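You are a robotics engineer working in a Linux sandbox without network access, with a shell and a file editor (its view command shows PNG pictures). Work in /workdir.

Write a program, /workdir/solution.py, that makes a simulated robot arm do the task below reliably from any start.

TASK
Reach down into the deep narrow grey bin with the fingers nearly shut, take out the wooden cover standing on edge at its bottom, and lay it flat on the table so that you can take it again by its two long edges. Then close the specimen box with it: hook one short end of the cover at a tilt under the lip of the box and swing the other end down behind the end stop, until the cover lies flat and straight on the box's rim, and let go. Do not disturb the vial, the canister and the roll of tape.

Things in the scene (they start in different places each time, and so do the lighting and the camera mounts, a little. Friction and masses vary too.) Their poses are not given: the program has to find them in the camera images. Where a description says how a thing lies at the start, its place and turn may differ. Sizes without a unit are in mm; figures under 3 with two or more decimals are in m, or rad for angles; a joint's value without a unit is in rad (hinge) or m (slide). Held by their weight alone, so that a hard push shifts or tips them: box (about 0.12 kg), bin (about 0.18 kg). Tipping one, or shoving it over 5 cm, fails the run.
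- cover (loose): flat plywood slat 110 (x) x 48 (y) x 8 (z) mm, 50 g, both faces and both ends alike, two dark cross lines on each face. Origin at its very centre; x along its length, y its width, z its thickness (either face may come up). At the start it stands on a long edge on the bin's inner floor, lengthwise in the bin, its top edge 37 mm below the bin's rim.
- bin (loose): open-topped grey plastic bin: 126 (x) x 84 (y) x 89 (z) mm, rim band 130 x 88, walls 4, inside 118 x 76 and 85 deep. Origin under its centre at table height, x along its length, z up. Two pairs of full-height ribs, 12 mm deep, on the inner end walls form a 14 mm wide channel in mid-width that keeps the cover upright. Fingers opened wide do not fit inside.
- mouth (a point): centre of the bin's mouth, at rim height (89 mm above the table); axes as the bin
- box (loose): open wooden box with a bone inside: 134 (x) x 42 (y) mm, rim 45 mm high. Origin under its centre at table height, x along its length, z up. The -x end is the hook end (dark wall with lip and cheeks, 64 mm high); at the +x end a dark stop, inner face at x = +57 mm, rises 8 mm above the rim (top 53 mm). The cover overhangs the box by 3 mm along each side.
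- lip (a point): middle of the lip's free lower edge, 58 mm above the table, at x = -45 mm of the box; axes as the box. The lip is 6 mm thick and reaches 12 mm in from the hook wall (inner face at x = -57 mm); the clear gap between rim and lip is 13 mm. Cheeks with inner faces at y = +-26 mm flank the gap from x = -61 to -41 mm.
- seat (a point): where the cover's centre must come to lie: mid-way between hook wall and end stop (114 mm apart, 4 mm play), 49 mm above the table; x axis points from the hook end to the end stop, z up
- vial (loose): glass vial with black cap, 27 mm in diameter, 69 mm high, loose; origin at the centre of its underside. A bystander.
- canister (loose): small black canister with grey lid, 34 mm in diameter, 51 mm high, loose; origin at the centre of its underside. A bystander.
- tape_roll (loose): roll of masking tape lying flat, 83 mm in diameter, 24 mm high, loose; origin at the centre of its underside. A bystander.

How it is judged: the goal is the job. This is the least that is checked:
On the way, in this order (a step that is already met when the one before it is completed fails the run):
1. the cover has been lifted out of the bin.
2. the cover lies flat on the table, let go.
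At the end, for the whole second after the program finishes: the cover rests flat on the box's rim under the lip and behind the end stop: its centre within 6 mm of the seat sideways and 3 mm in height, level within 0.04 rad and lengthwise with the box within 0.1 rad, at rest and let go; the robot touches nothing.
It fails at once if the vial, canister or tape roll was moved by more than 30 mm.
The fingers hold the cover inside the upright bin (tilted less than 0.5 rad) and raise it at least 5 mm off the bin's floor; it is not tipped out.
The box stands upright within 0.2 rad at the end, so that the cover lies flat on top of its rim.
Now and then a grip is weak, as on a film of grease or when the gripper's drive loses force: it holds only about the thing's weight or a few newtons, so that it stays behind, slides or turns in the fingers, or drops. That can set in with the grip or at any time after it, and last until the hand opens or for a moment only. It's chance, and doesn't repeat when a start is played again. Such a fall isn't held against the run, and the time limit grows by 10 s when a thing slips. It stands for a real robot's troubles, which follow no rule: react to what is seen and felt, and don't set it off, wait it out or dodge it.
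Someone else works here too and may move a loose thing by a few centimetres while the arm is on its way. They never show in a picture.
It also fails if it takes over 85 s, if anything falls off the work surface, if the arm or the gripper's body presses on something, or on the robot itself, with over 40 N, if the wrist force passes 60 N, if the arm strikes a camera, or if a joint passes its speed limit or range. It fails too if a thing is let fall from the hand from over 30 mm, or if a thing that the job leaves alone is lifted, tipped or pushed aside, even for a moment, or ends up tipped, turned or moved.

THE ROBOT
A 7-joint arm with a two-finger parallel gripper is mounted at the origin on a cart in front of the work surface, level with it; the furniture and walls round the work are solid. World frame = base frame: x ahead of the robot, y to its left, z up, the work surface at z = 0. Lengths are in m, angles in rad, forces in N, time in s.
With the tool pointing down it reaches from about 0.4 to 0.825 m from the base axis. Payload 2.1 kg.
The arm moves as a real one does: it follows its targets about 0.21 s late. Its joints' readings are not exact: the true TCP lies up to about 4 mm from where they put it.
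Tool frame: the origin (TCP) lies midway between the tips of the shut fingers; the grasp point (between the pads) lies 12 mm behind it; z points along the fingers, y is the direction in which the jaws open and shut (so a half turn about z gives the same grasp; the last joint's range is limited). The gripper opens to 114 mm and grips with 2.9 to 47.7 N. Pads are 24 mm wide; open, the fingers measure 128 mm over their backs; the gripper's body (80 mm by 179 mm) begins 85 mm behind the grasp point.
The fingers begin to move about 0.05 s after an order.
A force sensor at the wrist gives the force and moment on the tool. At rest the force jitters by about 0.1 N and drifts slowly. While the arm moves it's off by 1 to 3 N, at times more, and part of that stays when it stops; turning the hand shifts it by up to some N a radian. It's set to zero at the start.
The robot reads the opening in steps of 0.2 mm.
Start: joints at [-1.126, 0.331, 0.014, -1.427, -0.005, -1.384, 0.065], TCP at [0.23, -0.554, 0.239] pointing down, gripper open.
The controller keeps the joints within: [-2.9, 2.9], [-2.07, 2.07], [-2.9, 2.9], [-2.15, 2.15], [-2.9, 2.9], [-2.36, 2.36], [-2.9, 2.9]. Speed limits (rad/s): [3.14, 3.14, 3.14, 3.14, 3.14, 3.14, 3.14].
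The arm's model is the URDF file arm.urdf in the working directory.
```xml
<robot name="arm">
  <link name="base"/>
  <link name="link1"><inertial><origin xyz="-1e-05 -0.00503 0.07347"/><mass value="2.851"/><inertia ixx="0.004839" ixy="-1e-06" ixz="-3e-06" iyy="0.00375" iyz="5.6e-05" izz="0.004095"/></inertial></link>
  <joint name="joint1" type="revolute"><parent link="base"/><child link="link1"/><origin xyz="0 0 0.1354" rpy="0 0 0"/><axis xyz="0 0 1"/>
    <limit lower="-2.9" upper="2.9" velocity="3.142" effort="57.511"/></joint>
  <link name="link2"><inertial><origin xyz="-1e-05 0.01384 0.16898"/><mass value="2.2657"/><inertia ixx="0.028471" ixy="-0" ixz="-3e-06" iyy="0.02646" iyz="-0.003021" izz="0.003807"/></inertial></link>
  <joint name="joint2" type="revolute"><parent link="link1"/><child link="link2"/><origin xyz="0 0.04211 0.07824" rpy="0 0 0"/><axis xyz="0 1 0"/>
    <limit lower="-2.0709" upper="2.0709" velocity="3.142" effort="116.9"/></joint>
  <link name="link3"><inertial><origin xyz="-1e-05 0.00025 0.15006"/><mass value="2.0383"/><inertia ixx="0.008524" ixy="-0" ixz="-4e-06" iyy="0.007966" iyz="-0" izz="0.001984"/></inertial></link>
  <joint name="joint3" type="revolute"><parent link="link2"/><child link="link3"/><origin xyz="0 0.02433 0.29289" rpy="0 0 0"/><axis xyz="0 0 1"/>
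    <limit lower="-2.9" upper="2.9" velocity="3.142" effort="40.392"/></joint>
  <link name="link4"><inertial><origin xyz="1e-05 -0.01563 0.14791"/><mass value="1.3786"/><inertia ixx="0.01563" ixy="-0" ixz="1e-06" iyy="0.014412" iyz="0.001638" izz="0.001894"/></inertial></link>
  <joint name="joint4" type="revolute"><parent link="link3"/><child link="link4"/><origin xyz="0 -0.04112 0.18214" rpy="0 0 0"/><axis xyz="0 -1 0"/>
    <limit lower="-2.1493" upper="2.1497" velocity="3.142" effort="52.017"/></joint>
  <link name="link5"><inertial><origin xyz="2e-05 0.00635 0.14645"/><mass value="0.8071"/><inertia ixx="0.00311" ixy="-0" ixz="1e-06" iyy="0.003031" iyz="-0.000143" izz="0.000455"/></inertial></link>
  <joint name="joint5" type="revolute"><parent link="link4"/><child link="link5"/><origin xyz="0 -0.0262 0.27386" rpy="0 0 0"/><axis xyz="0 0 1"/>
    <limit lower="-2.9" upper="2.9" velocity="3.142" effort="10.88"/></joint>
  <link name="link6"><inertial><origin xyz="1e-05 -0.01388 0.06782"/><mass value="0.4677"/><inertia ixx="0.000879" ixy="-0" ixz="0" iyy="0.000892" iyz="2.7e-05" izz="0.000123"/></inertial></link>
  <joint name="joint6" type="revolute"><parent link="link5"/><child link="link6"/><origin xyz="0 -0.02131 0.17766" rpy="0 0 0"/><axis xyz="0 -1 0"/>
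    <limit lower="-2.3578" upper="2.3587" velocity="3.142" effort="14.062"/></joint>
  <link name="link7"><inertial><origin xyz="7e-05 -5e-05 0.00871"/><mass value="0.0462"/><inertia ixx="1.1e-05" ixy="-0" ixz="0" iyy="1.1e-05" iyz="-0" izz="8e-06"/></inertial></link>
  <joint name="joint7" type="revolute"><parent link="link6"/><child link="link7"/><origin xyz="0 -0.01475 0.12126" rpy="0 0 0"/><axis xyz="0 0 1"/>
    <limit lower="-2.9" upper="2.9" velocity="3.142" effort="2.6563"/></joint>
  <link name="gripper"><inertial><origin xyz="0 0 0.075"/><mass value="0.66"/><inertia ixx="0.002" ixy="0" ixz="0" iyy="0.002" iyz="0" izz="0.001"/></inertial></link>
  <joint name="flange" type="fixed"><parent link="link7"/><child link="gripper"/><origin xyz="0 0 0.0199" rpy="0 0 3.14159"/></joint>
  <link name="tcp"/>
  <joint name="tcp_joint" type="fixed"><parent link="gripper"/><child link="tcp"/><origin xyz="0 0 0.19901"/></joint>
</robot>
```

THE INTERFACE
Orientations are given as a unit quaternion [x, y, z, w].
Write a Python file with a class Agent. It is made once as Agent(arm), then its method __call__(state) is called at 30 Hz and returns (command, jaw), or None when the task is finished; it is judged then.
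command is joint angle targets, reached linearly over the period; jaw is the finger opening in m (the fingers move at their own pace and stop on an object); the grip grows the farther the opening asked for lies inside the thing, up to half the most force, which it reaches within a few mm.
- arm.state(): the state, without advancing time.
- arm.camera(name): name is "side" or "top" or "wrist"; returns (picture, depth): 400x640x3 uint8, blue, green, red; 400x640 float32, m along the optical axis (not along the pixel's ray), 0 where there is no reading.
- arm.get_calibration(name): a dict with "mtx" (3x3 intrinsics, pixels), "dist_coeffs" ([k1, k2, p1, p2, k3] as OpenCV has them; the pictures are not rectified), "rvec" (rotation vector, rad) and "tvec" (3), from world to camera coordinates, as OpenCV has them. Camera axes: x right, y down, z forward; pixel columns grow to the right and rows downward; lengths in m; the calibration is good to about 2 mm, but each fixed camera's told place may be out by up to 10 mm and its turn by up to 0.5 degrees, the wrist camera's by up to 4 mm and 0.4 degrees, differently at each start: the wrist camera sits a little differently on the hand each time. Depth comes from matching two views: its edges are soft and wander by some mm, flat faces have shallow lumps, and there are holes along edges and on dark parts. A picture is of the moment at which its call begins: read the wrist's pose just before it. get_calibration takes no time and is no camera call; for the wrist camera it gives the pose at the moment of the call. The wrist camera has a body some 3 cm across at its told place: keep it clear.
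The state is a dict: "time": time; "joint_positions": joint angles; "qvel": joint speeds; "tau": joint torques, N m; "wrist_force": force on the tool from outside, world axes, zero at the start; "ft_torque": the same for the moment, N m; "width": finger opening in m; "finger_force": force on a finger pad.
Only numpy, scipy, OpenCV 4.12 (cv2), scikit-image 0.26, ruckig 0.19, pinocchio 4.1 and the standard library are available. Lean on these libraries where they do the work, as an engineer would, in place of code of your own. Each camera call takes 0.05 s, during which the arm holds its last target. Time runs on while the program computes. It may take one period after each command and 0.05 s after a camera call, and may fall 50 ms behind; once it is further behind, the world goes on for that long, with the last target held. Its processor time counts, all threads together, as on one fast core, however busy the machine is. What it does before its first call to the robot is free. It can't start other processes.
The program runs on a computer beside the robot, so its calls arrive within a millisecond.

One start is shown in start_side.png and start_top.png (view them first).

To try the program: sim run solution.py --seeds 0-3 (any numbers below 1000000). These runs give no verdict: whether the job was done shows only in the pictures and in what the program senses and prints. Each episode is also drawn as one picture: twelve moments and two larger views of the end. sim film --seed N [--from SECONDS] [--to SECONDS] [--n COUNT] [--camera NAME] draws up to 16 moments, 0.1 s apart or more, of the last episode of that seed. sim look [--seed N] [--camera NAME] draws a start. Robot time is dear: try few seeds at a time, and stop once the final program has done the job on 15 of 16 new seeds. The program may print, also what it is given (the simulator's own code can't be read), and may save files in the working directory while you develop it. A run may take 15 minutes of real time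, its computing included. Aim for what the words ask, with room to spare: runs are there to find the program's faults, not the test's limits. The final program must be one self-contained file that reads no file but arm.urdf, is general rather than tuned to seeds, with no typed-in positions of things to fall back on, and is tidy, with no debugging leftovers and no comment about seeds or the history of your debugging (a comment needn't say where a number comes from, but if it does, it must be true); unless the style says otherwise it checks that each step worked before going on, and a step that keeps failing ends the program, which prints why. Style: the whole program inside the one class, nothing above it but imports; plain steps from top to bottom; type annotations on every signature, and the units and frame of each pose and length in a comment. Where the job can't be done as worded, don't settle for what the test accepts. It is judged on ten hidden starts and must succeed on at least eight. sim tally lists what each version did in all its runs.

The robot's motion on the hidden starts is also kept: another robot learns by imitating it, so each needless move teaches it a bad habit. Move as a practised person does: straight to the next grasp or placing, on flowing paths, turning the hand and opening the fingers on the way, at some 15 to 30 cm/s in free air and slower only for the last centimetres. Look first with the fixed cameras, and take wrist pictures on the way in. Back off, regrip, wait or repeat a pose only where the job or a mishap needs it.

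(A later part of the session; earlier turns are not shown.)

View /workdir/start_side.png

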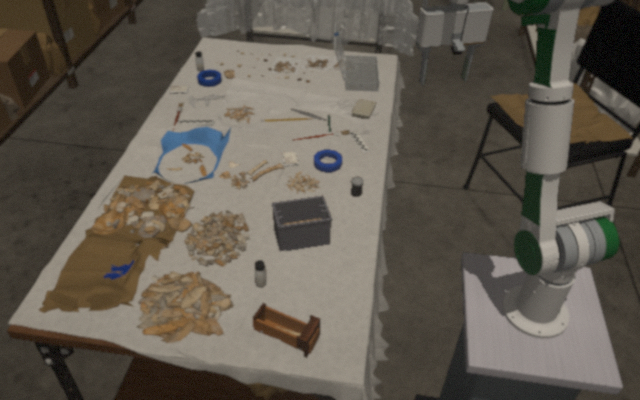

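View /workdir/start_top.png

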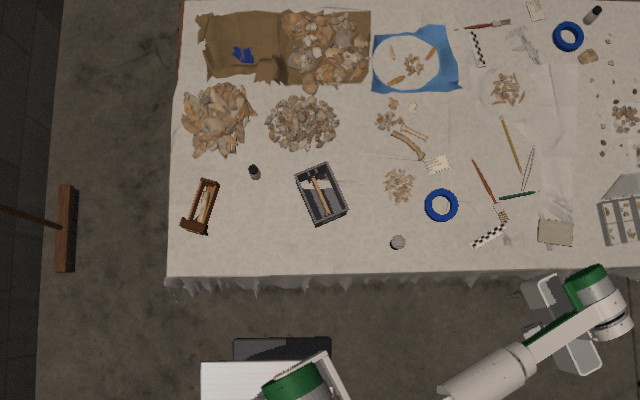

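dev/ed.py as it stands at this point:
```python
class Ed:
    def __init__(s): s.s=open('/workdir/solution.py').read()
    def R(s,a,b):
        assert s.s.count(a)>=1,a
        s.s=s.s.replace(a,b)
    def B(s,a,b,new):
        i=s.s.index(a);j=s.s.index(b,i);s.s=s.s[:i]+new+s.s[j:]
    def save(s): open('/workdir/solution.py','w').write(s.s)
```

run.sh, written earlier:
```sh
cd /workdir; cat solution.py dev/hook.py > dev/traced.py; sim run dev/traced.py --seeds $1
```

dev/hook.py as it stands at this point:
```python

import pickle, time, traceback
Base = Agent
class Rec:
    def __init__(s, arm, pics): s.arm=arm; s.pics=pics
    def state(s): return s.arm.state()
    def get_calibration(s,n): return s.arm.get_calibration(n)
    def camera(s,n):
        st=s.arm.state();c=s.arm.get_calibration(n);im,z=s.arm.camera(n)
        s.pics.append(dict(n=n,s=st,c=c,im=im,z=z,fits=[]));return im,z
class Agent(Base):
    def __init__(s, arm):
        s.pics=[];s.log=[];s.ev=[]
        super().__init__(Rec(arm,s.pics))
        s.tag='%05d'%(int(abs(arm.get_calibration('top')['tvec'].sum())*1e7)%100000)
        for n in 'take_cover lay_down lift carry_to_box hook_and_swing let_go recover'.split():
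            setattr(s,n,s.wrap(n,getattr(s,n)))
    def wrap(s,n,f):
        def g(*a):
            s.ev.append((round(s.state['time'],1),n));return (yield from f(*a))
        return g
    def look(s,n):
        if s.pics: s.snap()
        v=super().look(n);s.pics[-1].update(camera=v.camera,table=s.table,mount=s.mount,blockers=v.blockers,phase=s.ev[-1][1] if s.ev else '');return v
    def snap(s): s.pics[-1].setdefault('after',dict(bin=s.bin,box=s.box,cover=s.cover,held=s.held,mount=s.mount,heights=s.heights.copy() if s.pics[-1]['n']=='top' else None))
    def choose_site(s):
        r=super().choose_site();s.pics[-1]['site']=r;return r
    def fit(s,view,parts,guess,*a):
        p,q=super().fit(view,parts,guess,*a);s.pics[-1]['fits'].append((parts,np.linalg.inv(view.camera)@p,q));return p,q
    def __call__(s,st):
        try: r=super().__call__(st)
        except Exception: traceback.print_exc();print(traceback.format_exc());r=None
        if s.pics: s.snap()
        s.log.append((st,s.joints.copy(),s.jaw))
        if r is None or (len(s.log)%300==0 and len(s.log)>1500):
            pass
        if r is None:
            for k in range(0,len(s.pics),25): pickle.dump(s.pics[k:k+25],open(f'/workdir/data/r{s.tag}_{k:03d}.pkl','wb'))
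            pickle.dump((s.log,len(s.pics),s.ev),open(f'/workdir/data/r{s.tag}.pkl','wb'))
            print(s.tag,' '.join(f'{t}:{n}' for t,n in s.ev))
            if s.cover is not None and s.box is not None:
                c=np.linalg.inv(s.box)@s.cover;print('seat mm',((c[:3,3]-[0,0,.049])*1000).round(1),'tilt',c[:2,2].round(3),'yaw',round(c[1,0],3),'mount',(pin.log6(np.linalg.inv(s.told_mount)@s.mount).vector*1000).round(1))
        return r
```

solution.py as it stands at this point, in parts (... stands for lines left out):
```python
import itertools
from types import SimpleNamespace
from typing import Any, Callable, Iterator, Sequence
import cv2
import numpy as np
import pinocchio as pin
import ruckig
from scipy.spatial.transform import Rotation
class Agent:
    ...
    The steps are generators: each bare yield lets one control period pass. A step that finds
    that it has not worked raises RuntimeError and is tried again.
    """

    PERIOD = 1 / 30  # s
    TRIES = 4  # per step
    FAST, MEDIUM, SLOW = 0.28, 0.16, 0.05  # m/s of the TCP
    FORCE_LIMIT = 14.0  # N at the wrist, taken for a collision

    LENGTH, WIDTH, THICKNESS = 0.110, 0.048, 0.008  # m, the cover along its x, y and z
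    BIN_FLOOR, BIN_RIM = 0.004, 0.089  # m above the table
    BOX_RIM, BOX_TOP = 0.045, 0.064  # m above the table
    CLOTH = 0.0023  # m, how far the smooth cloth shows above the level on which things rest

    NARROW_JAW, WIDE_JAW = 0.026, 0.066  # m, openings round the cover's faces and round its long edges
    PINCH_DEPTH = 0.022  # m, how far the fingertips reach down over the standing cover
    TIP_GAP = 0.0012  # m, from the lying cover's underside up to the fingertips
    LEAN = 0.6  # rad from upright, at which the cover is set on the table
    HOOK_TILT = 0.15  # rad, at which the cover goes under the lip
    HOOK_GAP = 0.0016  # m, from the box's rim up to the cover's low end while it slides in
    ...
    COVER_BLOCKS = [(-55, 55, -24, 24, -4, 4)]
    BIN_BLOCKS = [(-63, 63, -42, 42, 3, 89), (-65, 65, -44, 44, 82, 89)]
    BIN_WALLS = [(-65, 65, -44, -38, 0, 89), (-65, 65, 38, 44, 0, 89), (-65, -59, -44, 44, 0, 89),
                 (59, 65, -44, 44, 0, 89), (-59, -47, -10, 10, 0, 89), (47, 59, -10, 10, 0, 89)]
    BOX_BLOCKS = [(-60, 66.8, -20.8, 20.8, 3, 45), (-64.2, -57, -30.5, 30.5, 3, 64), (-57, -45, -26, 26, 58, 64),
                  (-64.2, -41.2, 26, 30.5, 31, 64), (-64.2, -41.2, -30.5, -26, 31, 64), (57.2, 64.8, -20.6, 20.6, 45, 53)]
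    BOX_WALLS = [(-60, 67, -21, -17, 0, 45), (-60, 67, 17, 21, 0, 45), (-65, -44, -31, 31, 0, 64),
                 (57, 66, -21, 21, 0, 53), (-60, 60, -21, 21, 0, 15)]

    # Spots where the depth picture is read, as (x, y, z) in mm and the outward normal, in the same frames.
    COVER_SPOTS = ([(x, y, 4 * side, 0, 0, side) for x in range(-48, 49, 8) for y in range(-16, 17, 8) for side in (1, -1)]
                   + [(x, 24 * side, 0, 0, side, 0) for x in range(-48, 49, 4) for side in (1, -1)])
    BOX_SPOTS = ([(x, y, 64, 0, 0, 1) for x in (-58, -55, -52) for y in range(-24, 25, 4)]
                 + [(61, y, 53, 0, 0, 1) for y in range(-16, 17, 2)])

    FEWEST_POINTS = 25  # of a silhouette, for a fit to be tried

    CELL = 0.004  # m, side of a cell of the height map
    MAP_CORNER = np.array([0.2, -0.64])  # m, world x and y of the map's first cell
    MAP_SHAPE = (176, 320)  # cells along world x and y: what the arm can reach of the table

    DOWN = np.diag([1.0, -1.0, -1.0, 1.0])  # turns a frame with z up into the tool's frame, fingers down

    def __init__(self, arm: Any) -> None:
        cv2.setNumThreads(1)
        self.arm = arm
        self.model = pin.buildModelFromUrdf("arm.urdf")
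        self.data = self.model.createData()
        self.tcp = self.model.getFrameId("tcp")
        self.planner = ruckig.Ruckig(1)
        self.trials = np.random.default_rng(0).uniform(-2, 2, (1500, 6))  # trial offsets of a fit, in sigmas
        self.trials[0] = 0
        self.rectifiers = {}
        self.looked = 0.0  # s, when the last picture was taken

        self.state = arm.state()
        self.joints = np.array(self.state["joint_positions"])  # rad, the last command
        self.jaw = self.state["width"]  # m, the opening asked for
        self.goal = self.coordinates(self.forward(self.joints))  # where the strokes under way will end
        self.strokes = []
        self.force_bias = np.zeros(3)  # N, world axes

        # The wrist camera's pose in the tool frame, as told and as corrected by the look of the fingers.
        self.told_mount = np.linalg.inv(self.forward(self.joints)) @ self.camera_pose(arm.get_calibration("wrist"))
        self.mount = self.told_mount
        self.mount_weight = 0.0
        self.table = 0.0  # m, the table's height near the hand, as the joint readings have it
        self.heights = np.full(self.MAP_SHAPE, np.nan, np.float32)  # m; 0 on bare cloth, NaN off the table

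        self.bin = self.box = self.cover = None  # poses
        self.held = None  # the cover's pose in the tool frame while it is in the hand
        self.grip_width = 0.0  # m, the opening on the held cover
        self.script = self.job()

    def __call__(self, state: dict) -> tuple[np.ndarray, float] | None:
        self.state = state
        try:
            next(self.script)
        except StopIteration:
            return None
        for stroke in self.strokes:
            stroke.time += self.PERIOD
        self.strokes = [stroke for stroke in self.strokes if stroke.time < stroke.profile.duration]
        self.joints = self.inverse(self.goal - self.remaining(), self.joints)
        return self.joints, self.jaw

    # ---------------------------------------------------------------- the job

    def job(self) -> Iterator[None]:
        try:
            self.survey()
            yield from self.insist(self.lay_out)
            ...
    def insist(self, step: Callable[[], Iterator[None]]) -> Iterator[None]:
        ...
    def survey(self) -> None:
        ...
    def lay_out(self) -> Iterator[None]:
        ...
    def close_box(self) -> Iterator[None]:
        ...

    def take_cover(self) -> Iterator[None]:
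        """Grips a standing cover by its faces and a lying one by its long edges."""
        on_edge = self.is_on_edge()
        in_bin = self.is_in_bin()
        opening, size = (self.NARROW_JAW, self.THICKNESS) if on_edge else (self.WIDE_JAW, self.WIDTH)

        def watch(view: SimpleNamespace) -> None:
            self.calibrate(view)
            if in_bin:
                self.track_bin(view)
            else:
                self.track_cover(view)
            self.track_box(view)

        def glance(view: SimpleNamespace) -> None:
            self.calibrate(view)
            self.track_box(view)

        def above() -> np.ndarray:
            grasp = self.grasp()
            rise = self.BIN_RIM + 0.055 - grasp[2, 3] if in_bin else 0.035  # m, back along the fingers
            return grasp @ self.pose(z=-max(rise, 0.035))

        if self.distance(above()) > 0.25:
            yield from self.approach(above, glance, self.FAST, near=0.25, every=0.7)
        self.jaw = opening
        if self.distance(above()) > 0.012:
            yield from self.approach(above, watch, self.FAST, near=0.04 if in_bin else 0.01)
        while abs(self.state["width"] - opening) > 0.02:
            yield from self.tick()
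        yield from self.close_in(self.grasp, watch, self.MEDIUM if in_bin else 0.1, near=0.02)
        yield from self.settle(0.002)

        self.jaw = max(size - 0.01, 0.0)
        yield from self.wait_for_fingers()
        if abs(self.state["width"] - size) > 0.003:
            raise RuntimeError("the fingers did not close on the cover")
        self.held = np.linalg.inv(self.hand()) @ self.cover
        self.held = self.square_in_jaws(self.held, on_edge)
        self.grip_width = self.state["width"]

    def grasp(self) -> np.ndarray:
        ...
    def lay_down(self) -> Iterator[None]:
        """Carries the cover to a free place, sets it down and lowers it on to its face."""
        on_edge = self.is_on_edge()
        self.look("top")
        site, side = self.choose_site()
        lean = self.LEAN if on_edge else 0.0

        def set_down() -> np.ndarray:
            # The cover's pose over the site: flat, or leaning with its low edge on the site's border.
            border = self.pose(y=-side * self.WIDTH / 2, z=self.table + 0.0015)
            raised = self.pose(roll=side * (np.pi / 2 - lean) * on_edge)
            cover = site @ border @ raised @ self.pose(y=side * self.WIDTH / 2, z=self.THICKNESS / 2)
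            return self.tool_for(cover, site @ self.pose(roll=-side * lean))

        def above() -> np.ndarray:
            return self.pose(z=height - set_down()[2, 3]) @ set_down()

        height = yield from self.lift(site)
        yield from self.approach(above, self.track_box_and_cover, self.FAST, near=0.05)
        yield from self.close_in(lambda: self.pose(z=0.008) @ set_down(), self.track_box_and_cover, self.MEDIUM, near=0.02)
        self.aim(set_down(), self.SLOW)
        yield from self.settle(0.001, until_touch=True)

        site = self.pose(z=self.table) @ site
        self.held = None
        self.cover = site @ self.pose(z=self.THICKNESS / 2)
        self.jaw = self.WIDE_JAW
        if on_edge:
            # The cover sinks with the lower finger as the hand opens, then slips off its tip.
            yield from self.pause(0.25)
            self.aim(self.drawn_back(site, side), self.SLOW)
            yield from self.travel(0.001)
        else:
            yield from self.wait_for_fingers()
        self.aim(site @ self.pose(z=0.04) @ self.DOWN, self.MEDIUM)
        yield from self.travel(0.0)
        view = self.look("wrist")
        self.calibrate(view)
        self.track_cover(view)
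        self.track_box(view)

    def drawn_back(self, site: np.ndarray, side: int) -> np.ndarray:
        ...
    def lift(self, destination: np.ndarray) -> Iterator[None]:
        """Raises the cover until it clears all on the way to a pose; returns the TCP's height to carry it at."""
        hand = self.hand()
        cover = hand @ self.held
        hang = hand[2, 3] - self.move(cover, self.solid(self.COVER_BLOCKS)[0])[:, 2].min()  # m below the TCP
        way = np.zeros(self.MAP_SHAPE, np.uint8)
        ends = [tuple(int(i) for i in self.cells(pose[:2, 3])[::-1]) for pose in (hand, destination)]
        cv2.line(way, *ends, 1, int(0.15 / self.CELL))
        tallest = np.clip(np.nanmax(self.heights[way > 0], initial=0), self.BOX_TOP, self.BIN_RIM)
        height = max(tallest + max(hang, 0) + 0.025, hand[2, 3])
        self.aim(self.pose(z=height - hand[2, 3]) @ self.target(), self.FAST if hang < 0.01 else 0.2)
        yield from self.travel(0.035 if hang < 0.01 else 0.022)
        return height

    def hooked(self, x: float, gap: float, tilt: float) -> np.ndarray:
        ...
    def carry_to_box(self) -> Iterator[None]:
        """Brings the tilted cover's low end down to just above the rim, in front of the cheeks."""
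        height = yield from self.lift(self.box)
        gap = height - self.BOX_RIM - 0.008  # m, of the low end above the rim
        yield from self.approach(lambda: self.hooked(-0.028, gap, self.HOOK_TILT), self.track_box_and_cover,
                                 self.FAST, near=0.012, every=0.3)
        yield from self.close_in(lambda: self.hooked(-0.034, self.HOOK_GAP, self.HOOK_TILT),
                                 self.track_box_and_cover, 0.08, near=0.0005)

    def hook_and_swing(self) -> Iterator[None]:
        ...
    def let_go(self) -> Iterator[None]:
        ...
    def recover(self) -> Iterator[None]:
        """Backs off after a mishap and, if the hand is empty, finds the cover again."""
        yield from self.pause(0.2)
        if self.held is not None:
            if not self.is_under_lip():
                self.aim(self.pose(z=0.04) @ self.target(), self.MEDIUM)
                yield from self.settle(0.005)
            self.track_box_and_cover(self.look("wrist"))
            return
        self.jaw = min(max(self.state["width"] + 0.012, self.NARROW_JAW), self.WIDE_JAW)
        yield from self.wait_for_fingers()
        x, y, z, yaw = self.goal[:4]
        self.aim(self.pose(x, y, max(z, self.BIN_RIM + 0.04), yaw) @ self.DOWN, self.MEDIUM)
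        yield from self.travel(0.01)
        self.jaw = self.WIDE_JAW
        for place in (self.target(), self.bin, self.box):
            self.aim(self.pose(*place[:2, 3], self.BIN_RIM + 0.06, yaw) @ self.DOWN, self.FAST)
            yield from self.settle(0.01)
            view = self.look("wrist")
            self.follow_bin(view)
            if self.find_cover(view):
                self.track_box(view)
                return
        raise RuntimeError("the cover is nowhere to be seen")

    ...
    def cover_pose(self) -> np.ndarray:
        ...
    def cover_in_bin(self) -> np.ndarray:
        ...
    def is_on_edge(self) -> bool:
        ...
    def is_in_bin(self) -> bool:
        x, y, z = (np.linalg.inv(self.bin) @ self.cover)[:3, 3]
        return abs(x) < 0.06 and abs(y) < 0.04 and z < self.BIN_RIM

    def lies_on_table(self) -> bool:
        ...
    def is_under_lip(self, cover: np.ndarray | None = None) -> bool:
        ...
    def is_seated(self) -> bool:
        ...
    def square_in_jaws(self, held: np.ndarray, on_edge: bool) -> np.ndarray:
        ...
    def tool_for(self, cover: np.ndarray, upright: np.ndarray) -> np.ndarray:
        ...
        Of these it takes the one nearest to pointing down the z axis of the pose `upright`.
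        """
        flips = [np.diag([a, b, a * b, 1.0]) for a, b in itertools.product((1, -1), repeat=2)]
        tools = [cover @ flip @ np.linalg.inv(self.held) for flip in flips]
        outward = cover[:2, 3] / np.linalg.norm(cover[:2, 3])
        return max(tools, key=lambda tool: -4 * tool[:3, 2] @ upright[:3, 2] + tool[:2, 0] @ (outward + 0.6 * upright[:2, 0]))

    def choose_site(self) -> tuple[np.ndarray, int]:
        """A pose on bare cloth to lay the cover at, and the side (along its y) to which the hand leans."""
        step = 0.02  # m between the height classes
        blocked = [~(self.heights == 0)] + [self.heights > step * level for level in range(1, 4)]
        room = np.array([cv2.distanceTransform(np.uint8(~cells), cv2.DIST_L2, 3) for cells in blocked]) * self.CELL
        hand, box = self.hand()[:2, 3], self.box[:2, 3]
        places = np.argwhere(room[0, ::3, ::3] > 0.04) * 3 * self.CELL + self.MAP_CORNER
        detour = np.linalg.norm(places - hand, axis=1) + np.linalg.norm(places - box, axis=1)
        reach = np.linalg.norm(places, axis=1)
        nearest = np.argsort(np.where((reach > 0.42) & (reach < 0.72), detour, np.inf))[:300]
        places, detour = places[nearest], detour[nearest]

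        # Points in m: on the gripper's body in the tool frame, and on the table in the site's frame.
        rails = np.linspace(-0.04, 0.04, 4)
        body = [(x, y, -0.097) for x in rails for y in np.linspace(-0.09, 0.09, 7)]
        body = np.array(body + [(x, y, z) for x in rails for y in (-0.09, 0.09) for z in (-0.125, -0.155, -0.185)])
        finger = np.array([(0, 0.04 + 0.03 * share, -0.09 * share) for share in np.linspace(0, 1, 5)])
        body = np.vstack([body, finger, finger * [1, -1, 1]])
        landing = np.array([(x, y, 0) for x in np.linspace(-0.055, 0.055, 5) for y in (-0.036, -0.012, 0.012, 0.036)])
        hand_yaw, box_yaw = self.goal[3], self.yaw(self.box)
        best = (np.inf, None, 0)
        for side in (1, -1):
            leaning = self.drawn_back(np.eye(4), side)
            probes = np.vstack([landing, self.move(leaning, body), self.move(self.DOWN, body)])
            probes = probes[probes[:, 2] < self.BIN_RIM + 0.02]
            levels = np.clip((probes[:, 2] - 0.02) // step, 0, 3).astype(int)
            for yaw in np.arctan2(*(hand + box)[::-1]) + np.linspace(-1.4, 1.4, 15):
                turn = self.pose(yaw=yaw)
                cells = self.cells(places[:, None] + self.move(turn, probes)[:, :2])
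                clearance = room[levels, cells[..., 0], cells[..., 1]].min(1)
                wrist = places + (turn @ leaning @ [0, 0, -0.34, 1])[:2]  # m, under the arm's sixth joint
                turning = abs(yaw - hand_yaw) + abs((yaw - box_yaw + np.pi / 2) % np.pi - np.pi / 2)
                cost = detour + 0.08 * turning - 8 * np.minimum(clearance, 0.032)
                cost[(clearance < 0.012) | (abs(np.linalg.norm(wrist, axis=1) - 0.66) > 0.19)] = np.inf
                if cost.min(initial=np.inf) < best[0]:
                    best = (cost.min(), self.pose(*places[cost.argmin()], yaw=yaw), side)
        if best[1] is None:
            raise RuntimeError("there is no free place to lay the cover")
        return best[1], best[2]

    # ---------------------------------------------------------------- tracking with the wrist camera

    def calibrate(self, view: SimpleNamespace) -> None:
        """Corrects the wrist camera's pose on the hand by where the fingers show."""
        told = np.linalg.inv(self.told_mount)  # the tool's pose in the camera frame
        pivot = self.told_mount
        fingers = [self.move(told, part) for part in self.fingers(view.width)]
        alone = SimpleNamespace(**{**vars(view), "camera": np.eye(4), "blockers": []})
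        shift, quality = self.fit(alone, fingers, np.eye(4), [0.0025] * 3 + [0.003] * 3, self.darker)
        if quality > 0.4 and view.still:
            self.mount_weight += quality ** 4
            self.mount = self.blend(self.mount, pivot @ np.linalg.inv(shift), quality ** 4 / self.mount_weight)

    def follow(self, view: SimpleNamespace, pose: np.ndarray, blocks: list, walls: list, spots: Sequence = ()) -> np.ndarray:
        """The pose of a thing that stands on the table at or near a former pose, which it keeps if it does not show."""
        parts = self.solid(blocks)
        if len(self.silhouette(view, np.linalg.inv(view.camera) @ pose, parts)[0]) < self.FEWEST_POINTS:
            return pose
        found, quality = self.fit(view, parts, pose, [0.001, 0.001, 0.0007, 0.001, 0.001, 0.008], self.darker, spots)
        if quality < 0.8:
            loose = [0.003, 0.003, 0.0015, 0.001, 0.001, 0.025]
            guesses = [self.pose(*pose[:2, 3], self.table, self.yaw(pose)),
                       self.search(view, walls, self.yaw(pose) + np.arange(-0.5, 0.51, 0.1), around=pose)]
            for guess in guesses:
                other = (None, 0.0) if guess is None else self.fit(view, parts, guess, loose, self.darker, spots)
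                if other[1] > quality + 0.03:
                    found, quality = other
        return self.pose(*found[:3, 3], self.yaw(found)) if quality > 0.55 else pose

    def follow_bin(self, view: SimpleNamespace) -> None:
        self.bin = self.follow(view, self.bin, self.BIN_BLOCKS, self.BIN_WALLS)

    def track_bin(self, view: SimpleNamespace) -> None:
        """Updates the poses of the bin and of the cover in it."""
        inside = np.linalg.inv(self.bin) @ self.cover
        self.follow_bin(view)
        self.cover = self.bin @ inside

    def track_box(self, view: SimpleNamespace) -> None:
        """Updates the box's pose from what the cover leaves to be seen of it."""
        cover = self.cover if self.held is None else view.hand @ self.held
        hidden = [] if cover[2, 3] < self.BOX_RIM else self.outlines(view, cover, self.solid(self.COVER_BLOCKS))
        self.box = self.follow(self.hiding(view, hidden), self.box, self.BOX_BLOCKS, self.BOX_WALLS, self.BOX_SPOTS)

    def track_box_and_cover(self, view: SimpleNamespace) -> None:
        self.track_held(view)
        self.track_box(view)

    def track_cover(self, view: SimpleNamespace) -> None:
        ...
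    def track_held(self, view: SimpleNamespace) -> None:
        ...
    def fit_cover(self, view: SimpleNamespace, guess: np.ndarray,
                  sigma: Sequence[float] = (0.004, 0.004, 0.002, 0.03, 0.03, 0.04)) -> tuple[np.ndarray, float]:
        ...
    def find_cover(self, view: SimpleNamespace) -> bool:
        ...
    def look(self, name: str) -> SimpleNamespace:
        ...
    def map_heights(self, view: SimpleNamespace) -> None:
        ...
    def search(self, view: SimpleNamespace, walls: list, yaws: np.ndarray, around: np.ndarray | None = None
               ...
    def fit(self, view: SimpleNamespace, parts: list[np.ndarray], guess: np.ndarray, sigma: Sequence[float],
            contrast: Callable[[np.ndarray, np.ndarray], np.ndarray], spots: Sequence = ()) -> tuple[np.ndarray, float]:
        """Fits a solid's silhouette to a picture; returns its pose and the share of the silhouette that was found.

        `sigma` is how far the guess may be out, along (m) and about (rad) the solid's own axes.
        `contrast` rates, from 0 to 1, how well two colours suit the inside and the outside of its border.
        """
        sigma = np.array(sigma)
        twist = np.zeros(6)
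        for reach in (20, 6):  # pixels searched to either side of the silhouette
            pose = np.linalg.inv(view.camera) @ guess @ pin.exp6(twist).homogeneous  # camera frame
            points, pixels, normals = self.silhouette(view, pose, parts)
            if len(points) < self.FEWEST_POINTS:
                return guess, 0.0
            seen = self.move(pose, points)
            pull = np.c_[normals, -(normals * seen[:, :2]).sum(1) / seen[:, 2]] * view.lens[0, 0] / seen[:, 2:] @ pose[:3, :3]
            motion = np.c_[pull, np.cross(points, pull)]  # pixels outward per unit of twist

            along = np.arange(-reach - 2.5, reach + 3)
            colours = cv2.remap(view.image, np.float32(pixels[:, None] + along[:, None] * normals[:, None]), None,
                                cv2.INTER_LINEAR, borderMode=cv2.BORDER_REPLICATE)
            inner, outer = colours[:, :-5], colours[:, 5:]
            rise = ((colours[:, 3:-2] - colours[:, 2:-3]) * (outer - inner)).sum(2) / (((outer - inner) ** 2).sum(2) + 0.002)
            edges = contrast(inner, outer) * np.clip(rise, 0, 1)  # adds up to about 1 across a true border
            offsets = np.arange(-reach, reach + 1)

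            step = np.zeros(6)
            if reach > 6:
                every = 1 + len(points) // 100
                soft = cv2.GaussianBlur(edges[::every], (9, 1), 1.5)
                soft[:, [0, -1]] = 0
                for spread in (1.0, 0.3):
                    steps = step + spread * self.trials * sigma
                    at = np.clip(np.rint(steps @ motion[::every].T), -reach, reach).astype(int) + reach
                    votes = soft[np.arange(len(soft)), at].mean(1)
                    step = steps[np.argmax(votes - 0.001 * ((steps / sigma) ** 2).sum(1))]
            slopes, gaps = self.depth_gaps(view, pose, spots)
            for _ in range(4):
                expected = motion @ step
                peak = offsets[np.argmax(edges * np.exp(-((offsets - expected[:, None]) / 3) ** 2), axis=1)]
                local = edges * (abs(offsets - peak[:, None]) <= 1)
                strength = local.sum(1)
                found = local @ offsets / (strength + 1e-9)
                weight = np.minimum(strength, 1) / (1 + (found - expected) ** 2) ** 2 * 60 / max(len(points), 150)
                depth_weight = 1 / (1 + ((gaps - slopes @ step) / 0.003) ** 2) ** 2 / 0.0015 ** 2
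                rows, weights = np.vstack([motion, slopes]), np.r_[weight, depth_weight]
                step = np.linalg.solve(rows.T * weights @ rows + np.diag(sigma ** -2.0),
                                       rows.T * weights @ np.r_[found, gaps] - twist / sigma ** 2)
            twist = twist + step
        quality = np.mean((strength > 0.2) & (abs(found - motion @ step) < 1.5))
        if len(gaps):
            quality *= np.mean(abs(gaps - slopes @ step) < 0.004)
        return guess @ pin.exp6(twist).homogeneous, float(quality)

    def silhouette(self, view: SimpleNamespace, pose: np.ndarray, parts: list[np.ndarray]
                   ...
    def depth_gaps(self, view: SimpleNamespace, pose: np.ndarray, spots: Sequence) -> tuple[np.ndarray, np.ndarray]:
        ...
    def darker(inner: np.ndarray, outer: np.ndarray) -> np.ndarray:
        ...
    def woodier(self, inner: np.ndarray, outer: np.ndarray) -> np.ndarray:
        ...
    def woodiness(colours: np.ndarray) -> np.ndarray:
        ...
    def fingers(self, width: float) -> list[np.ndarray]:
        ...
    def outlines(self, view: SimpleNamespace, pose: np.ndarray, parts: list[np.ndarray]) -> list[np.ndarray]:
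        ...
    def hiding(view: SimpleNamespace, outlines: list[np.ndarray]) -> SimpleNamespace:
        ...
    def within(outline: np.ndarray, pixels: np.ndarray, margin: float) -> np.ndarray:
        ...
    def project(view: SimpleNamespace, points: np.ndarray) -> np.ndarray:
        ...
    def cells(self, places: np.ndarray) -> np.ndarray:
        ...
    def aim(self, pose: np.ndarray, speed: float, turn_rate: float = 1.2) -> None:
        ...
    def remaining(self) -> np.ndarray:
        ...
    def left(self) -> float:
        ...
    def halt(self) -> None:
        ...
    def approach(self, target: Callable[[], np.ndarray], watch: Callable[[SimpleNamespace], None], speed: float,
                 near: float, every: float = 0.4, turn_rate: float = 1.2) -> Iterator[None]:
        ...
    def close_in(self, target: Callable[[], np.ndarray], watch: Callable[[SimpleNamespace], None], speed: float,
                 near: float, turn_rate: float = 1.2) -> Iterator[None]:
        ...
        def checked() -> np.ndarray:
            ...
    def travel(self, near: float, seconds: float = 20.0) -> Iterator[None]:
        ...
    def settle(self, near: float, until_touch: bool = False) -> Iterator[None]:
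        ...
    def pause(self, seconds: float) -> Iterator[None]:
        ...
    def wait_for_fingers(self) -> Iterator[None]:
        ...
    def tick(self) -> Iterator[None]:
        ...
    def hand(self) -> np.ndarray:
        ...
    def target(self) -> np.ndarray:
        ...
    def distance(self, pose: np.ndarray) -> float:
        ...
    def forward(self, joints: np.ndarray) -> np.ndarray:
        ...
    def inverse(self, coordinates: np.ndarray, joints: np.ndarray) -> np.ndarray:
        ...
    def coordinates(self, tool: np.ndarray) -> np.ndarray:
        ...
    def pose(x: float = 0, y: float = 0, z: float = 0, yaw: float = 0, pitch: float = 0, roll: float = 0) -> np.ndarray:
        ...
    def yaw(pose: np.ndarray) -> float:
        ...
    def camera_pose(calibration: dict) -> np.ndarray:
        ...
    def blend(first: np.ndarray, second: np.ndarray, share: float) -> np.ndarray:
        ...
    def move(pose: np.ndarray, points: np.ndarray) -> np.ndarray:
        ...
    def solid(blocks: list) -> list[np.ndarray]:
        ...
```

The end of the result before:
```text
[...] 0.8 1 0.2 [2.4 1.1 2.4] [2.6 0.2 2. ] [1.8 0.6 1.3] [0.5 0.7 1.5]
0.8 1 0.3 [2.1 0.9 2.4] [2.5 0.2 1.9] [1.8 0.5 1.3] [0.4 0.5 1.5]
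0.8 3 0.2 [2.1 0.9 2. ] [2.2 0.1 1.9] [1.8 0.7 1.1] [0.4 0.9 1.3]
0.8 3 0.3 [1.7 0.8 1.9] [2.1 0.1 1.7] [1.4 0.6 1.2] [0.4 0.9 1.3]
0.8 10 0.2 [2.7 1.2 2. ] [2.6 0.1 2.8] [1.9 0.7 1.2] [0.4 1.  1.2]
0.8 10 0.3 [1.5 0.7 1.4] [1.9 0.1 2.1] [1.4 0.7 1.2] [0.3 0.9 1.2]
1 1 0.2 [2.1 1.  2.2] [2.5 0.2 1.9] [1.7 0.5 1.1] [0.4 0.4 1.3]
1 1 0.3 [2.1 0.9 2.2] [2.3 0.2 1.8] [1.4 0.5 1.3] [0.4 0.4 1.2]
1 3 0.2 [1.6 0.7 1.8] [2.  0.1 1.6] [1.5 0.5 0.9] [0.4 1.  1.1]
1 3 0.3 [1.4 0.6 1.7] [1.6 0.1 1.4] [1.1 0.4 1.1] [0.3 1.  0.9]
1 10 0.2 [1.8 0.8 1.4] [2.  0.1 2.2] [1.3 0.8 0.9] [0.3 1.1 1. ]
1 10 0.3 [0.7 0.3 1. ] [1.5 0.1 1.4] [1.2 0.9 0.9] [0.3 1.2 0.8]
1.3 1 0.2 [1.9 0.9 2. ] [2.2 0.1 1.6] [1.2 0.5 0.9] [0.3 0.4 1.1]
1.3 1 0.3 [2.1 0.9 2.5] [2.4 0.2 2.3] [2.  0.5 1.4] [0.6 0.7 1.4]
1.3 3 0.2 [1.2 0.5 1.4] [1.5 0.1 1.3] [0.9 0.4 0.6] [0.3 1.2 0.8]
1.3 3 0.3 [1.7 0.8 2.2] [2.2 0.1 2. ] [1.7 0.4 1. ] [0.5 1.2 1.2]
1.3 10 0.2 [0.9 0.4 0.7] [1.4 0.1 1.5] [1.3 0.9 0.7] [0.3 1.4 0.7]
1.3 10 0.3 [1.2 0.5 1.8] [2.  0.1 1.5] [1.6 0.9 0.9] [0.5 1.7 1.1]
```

```bash
cd /workdir; cat > dev/p3.py <<'E'
from ed import Ed
e=Ed();R=e.R
R("""    FORCE_LIMIT = 14.0  # N at the wrist, taken for a collision
""","""    FORCE_LIMIT = 14.0  # N at the wrist, taken for a collision
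    STICTION = np.array([0.002, 0.0033, 0.001, 0.0038, 0, 0, 0])  # rad by which friction holds back each joint
    SERVO_TIME = 0.25  # s in which the joints' servos make up for a change in friction
""")
R("""rad, the last command
""","""rad, the last planned ones
        self.friction = np.zeros(7)  # rad, each joint's stiction signed by its direction of travel
        self.absorbed = np.zeros(7)  # rad, the part of it that the servos have made up for
""")
R("""        self.joints = self.inverse(self.goal - self.remaining(), self.joints)
        return self.joints, self.jaw
""","""        joints = self.inverse(self.goal - self.remaining(), self.joints)

        # A joint that turns back sticks for a moment, so its target is led until the servo catches up.
        self.friction = np.clip(self.friction + 5 * (joints - self.joints), -self.STICTION, self.STICTION)
        lead = self.friction - self.absorbed
        self.absorbed += lead * self.PERIOD / self.SERVO_TIME
        self.joints = joints
        return joints + lead, self.jaw
""")
# cover in the bin
R("""        self.cover = self.bin @ inside
""","""        found, quality = self.fit_cover(view, self.bin @ inside, (0.003, 0.0003, 0.001, 0.005, 0.003, 0.003))
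        self.cover = found if quality > 0.6 else self.bin @ inside
""")
R("""        way = np.zeros(""","""        if self.is_in_bin():
            off_centre = (np.linalg.inv(self.bin) @ cover)[:2, 3]  # m, bin frame
            if abs(off_centre).max() < 0.006:
                self.aim(self.pose(*-self.bin[:3, :2] @ off_centre) @ self.target(), self.SLOW)
        way = np.zeros(""")
R("(np.linalg.inv(self.bin) @ self.cover)[:3, 3]\n        return abs(x) < 0.06","(np.linalg.inv(self.bin) @ self.cover_pose())[:3, 3]\n        return abs(x) < 0.06")
R("self.FAST if hang < 0.01 else 0.2)","0.2)")
R("yield from self.travel(0.035 if hang < 0.01 else 0.022)","yield from self.travel(0.035 if hang < 0.01 else 0.018)")
# site
e.B("    def choose_site","    # ---------------------------------------------------------------- tracking",'''    def choose_site(self) -> tuple[np.ndarray, int]:
        """A pose on bare cloth to lay the cover at, and the side (along its y) to which the hand leans."""
        room = self.room()
        hand, box = self.hand()[:2, 3], self.box[:2, 3]
        places = np.argwhere(room[0, ::3, ::3] > 0.04) * 3 * self.CELL + self.MAP_CORNER  # m, world x and y
        detour = np.linalg.norm(places - hand, axis=1) + np.linalg.norm(places - box, axis=1)
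        reach = np.linalg.norm(places, axis=1)
        nearest = np.argsort(np.where((reach > 0.42) & (reach < 0.72), detour, np.inf))[:300]
        places, detour = places[nearest], detour[nearest]

        best = (np.inf, None, 0)
        for side, yaw in itertools.product((1, -1), np.arctan2(*(hand + box)[::-1]) + np.linspace(-1.4, 1.4, 15)):
            clearance = self.clearance(room, places, yaw, side)
            wrist = places + (self.drawn_back(self.pose(yaw=yaw), side) @ [0, 0, -0.34, 1])[:2]  # m, under joint 6
            turning = abs(yaw - self.goal[3]) + abs((yaw - self.yaw(self.box) + np.pi / 2) % np.pi - np.pi / 2)
            cost = detour + 0.08 * turning - 8 * np.minimum(clearance, 0.032)
            cost[(clearance < 0.012) | (abs(np.linalg.norm(wrist, axis=1) - 0.66) > 0.19)] = np.inf
            if cost.min(initial=np.inf) < best[0]:
                best = (cost.min(), self.pose(*places[cost.argmin()], yaw=yaw), side)
        if best[1] is None:
            raise RuntimeError("there is no free place to lay the cover")
        return best[1], best[2]

    def room(self) -> np.ndarray:
        """Maps of the distance (m) to anything but bare cloth, and to anything over 1, 2 and 3 tiers high."""
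        blocked = [~(self.heights == 0)] + [self.heights > self.TIER * tier for tier in (1, 2, 3)]
        return np.array([cv2.distanceTransform(np.uint8(~cells), cv2.DIST_L2, 3) for cells in blocked]) * self.CELL

    def clearance(self, room: np.ndarray, places: np.ndarray, yaw: float, side: int) -> np.ndarray:
        """The room (m) left round the cover and the hand, leaning and upright, at sites (m, world x and y)."""
        hand = np.array(self.HAND_PROBES) / 1000
        leaning = self.drawn_back(np.eye(4), side)
        probes = np.vstack([np.array(self.SITE_PROBES) / 1000, self.move(leaning, hand), self.move(self.DOWN, hand)])
        probes = self.move(self.pose(yaw=yaw), probes[probes[:, 2] < self.BIN_RIM + self.TIER])
        tiers = np.clip(probes[:, 2] // self.TIER - 1, 0, 3).astype(int)
        cells = self.cells(places[:, None] + probes[:, :2])
        return room[tiers, cells[..., 0], cells[..., 1]].min(1)

''')
R("""    FEWEST_POINTS""","""    # Points (mm) that need room when the cover is laid down: on the open hand, in the tool frame,
    # and on the table, in the frame of the place where the cover comes to lie.
    HAND_PROBES = ([(x, y, -97) for x in (-40, -13, 13, 40) for y in range(-90, 91, 30)]
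                   + [(x, y, z) for x in (-40, -13, 13, 40) for y in (-90, 90) for z in (-125, -155, -185)]
                   + [(0, side * (40 + back / 3), -back) for back in range(0, 91, 22) for side in (1, -1)])
    SITE_PROBES = [(x, y, 0) for x in range(-54, 55, 27) for y in range(-36, 37, 24)]

    FEWEST_POINTS""")
R("""    MAP_CORNER =""","""    TIER = 0.02  # m, the step in which its heights are graded
    MAP_CORNER =""")
R("""        height = yield from self.lift(site)
        yield from self.approach(above, self.track_box_and_cover, self.FAST, near=0.05)
        yield from self.close_in(lambda: self.pose(z=0.008) @ set_down(), self.track_box_and_cover, self.MEDIUM, near=0.02)
""","""        def watch(view: SimpleNamespace) -> None:
            nonlocal site, side
            self.track_box_and_cover(view)
            if self.clearance(self.room(), site[None, :2, 3], self.yaw(site), side) < 0.007:
                site, side = self.choose_site()

        height = yield from self.lift(site)
        yield from self.approach(above, watch, self.FAST, near=0.05)
        yield from self.close_in(lambda: self.pose(z=0.008) @ set_down(), watch, self.MEDIUM, near=0.02)
""")
R("yield from self.settle(0.001, until_touch=True)","yield from self.settle(0.0015, until_touch=True)")
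# following
e.B("    def follow(self","    def track_bin",'''    def follow(self, view: SimpleNamespace, pose: np.ndarray, blocks: list, walls: list, spots: Sequence = ()
               ) -> tuple[np.ndarray, bool | None]:
        """Fits a thing that stands on the table at or near a former pose.

        Returns its pose and whether it was found: None, with the former pose, if too little of it is in view to tell.
        """
        parts = self.solid(blocks)

        def showing(candidate: np.ndarray) -> int:
            return len(self.silhouette(view, np.linalg.inv(view.camera) @ candidate, parts)[0])

        expected = showing(pose)
        if expected < self.FEWEST_POINTS:
            return pose, None
        found, quality = self.fit(view, parts, pose, [0.001, 0.001, 0.0007, 0.001, 0.001, 0.008], self.darker, spots)
        if quality < 0.8:
            guesses = [self.pose(*pose[:2, 3], self.table, self.yaw(pose)),
                       self.search(view, walls, self.yaw(pose) + np.arange(-0.5, 0.51, 0.1), around=pose)]
            for guess in (guess for guess in guesses if guess is not None):
                other, rating = self.fit(view, parts, guess, [0.003, 0.003, 0.0015, 0.001, 0.001, 0.025], self.darker, spots)
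                if rating > quality + 0.03 and showing(other) > 2 * self.FEWEST_POINTS:
                    found, quality = other, rating
        if quality > 0.7:
            return self.pose(*found[:3, 3], self.yaw(found)), True
        return pose, False if expected > 2 * self.FEWEST_POINTS else None

    def follow_bin(self, view: SimpleNamespace) -> None:
        self.bin, found = self.follow(view, self.bin, self.BIN_BLOCKS, self.BIN_WALLS)
        self.bin_found = self.bin_found if found is None else found

''')
R("""        self.box = self.follow(self.hiding(view, hidden), self.box, self.BOX_BLOCKS, self.BOX_WALLS, self.BOX_SPOTS)
""","""        self.box, found = self.follow(self.hiding(view, hidden), self.box, self.BOX_BLOCKS, self.BOX_WALLS, self.BOX_SPOTS)
        self.box_found = self.box_found if found is None else found
""")
R("""        self.held = None  # the""","""        self.bin_found = self.box_found = False  # by the wrist camera, when it last had them in view
        self.held = None  # the""")
R("""        while abs(self.state["width"] - opening) > 0.02:""","""        if in_bin and not self.bin_found:
            raise RuntimeError("the bin is not where it was")
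        while abs(self.state["width"] - opening) > 0.02:""")
R("""near=0.012, every=0.3)
""","""near=0.012, every=0.3)
        if not self.box_found:
            raise RuntimeError("the box is not where it was")
""")
R("""                self.aim(self.pose(z=0.04) @ self.target(), self.MEDIUM)
                yield from self.settle(0.005)
            self.track_box_and_cover(self.look("wrist"))
            return
""","""                yield from self.lift(self.target())
                if self.distance(self.box) < 0.15:
                    # Aside, so that the cover no longer hides the box.
                    self.aim(self.target() @ self.pose(x=-0.03, y=0.08), self.FAST)
                yield from self.settle(0.01)
            self.track_box_and_cover(self.look("wrist"))
            return
""")
R("""        quality = np.mean((strength > 0.2) & (abs(found - motion @ step) < 1.5))
""","""        matched = (strength > 0.2) & (abs(found - motion @ step) < 1.5)
        behind = view.depth[tuple(np.int32(pixels + 5 * normals)[:, ::-1].T)]
        quality = matched.sum() / np.maximum(matched, np.where((behind > seen[:, 2] + 0.4) | (behind == 0), 0.3, 1)).sum()
""")
R(""""camera": np.eye(4), "blockers": []}""",""""camera": np.eye(4), "blockers": []}""")
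R("if quality > 0.4 and view.still:","if quality > 0.6 and view.still:")
e.save()
E
python3 dev/p3.py; sed -i 's/s.log.append((st,s.joints.copy(),s.jaw))/s.log.append((st,s.joints.copy(),s.jaw if r is None else r[1]))/' dev/hook.py; bash dev/run.sh 1-6; sim tally | tail -2
```

```text
seed 1: ran (26.3 s, 0.8 s of it while the program computed)
  peaks (forces smoothed over 0.04 s; joint_speed as a share of its limit): {'wrist_N': 2.06, 'joint_speed': 0.64}
  printed:
    6.1 s, lay_out: the cover slipped out of the fingers
    16.2 s, close_box: the cover slipped out of the fingers
    The box is closed.
    12377 0.0:take_cover 5.6:lay_down 5.6:lift 6.1:recover 7.8:take_cover 9.8:lay_down 9.8:lift 14.6:take_cover 15.8:carry_to_box 15.8:lift 16.2:recover 18.1:take_cover 20.0:carry_to_box 20.0:lift 22.1:hook_and_swing 23.9:let_go
    seat mm [-0.1 -0.  -0.4] tilt [0.005 0.008] yaw 0.002 mount [ 3.  -1.8 -0.8  0.8  0.6 -0. ]
seed 2: ran (16.88 s, 0.82 s of it while the program computed)
  peaks (forces smoothed over 0.04 s; joint_speed as a share of its limit): {'wrist_N': 1.93, 'joint_speed': 0.68}; upsets: ['box was moved 19 mm at 6.1 s']
  printed:
    The box is closed.
    85368 0.0:take_cover 3.9:lay_down 3.9:lift 9.1:take_cover 10.3:carry_to_box 10.3:lift 12.7:hook_and_swing 14.5:let_go
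    seat mm [-1.5  0.5 -0.1] tilt [ 0.001 -0.005] yaw 0.011 mount [ 0.2 -3.  -1.9  0.5 -1.1 -0.7]
seed 3: ran (18.38 s, 0.83 s of it while the program computed)
  peaks (forces smoothed over 0.04 s; joint_speed as a share of its limit): {'wrist_N': 2.1, 'joint_speed': 0.48}; upsets: ['box was moved 25 mm at 1.9 s']
  printed:
    The box is closed.
    55919 0.0:take_cover 5.5:lay_down 5.5:lift 10.8:take_cover 11.9:carry_to_box 11.9:lift 14.3:hook_and_swing 16.0:let_go
    seat mm [-0.   0.1 -0.1] tilt [ 0.005 -0.004] yaw 0.006 mount [ 0.2 -0.3  0.1  0.6  0.6  0.5]
seed 4: ran (17.07 s, 0.85 s of it while the program computed)
  peaks (forces smoothed over 0.04 s; joint_speed as a share of its limit): {'wrist_N': 1.57, 'joint_speed': 0.59}
  printed:
    The box is closed.
    93463 0.0:take_cover 4.1:lay_down 4.1:lift 9.2:take_cover 10.4:carry_to_box 10.4:lift 12.8:hook_and_swing 14.5:let_go
    seat mm [-0.   0.4 -0.5] tilt [0.003 0.001] yaw 0.001 mount [ 0.2  1.2 -2.3  0.   0.3  0.1]
seed 5: ran (18.54 s, 0.82 s of it while the program computed)
  peaks (forces smoothed over 0.04 s; joint_speed as a share of its limit): {'wrist_N': 2.06, 'joint_speed': 0.62}
  printed:
    The box is closed.
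    84294 0.0:take_cover 5.8:lay_down 5.8:lift 10.5:take_cover 11.7:carry_to_box 11.7:lift 14.6:hook_and_swing 16.3:let_go
    seat mm [0.7 0.1 0.1] tilt [ 0.007 -0.003] yaw 0.007 mount [-0.3  2.7 -1.4 -0.3 -0.8 -0.2]
seed 6: ran (17.01 s, 0.78 s of it while the program computed)
  peaks (forces smoothed over 0.04 s; joint_speed as a share of its limit): {'wrist_N': 1.8, 'joint_speed': 0.68}
  printed:
    The box is closed.
    88082 0.0:take_cover 4.2:lay_down 4.2:lift 9.4:take_cover 10.6:carry_to_box 10.6:lift 12.9:hook_and_swing 14.7:let_go
    seat mm [-0.1  0.6 -0.5] tilt [0.007 0.006] yaw 0.003 mount [-0.8 -0.7  0.8  0.9  0.4  0.5]
seed 1 drawn, picture: /workdir/pics/film_20_1.png
seed 2 drawn, picture: /workdir/pics/film_20_2.png
seed 3 drawn, picture: /workdir/pics/film_20_3.png
seed 4 drawn, picture: /workdir/pics/film_20_4.png
seed 5 drawn, picture: /workdir/pics/film_20_5.png
seed 6 drawn, picture: /workdir/pics/film_20_6.png
6 run
version 5, dev/traced.py: 6 runs, on seeds 1-6; peak wrist force 2 N, highest fall 1 mm, largest shift of a thing to be left alone 0 mm
The program as it stands hasn't run.
```

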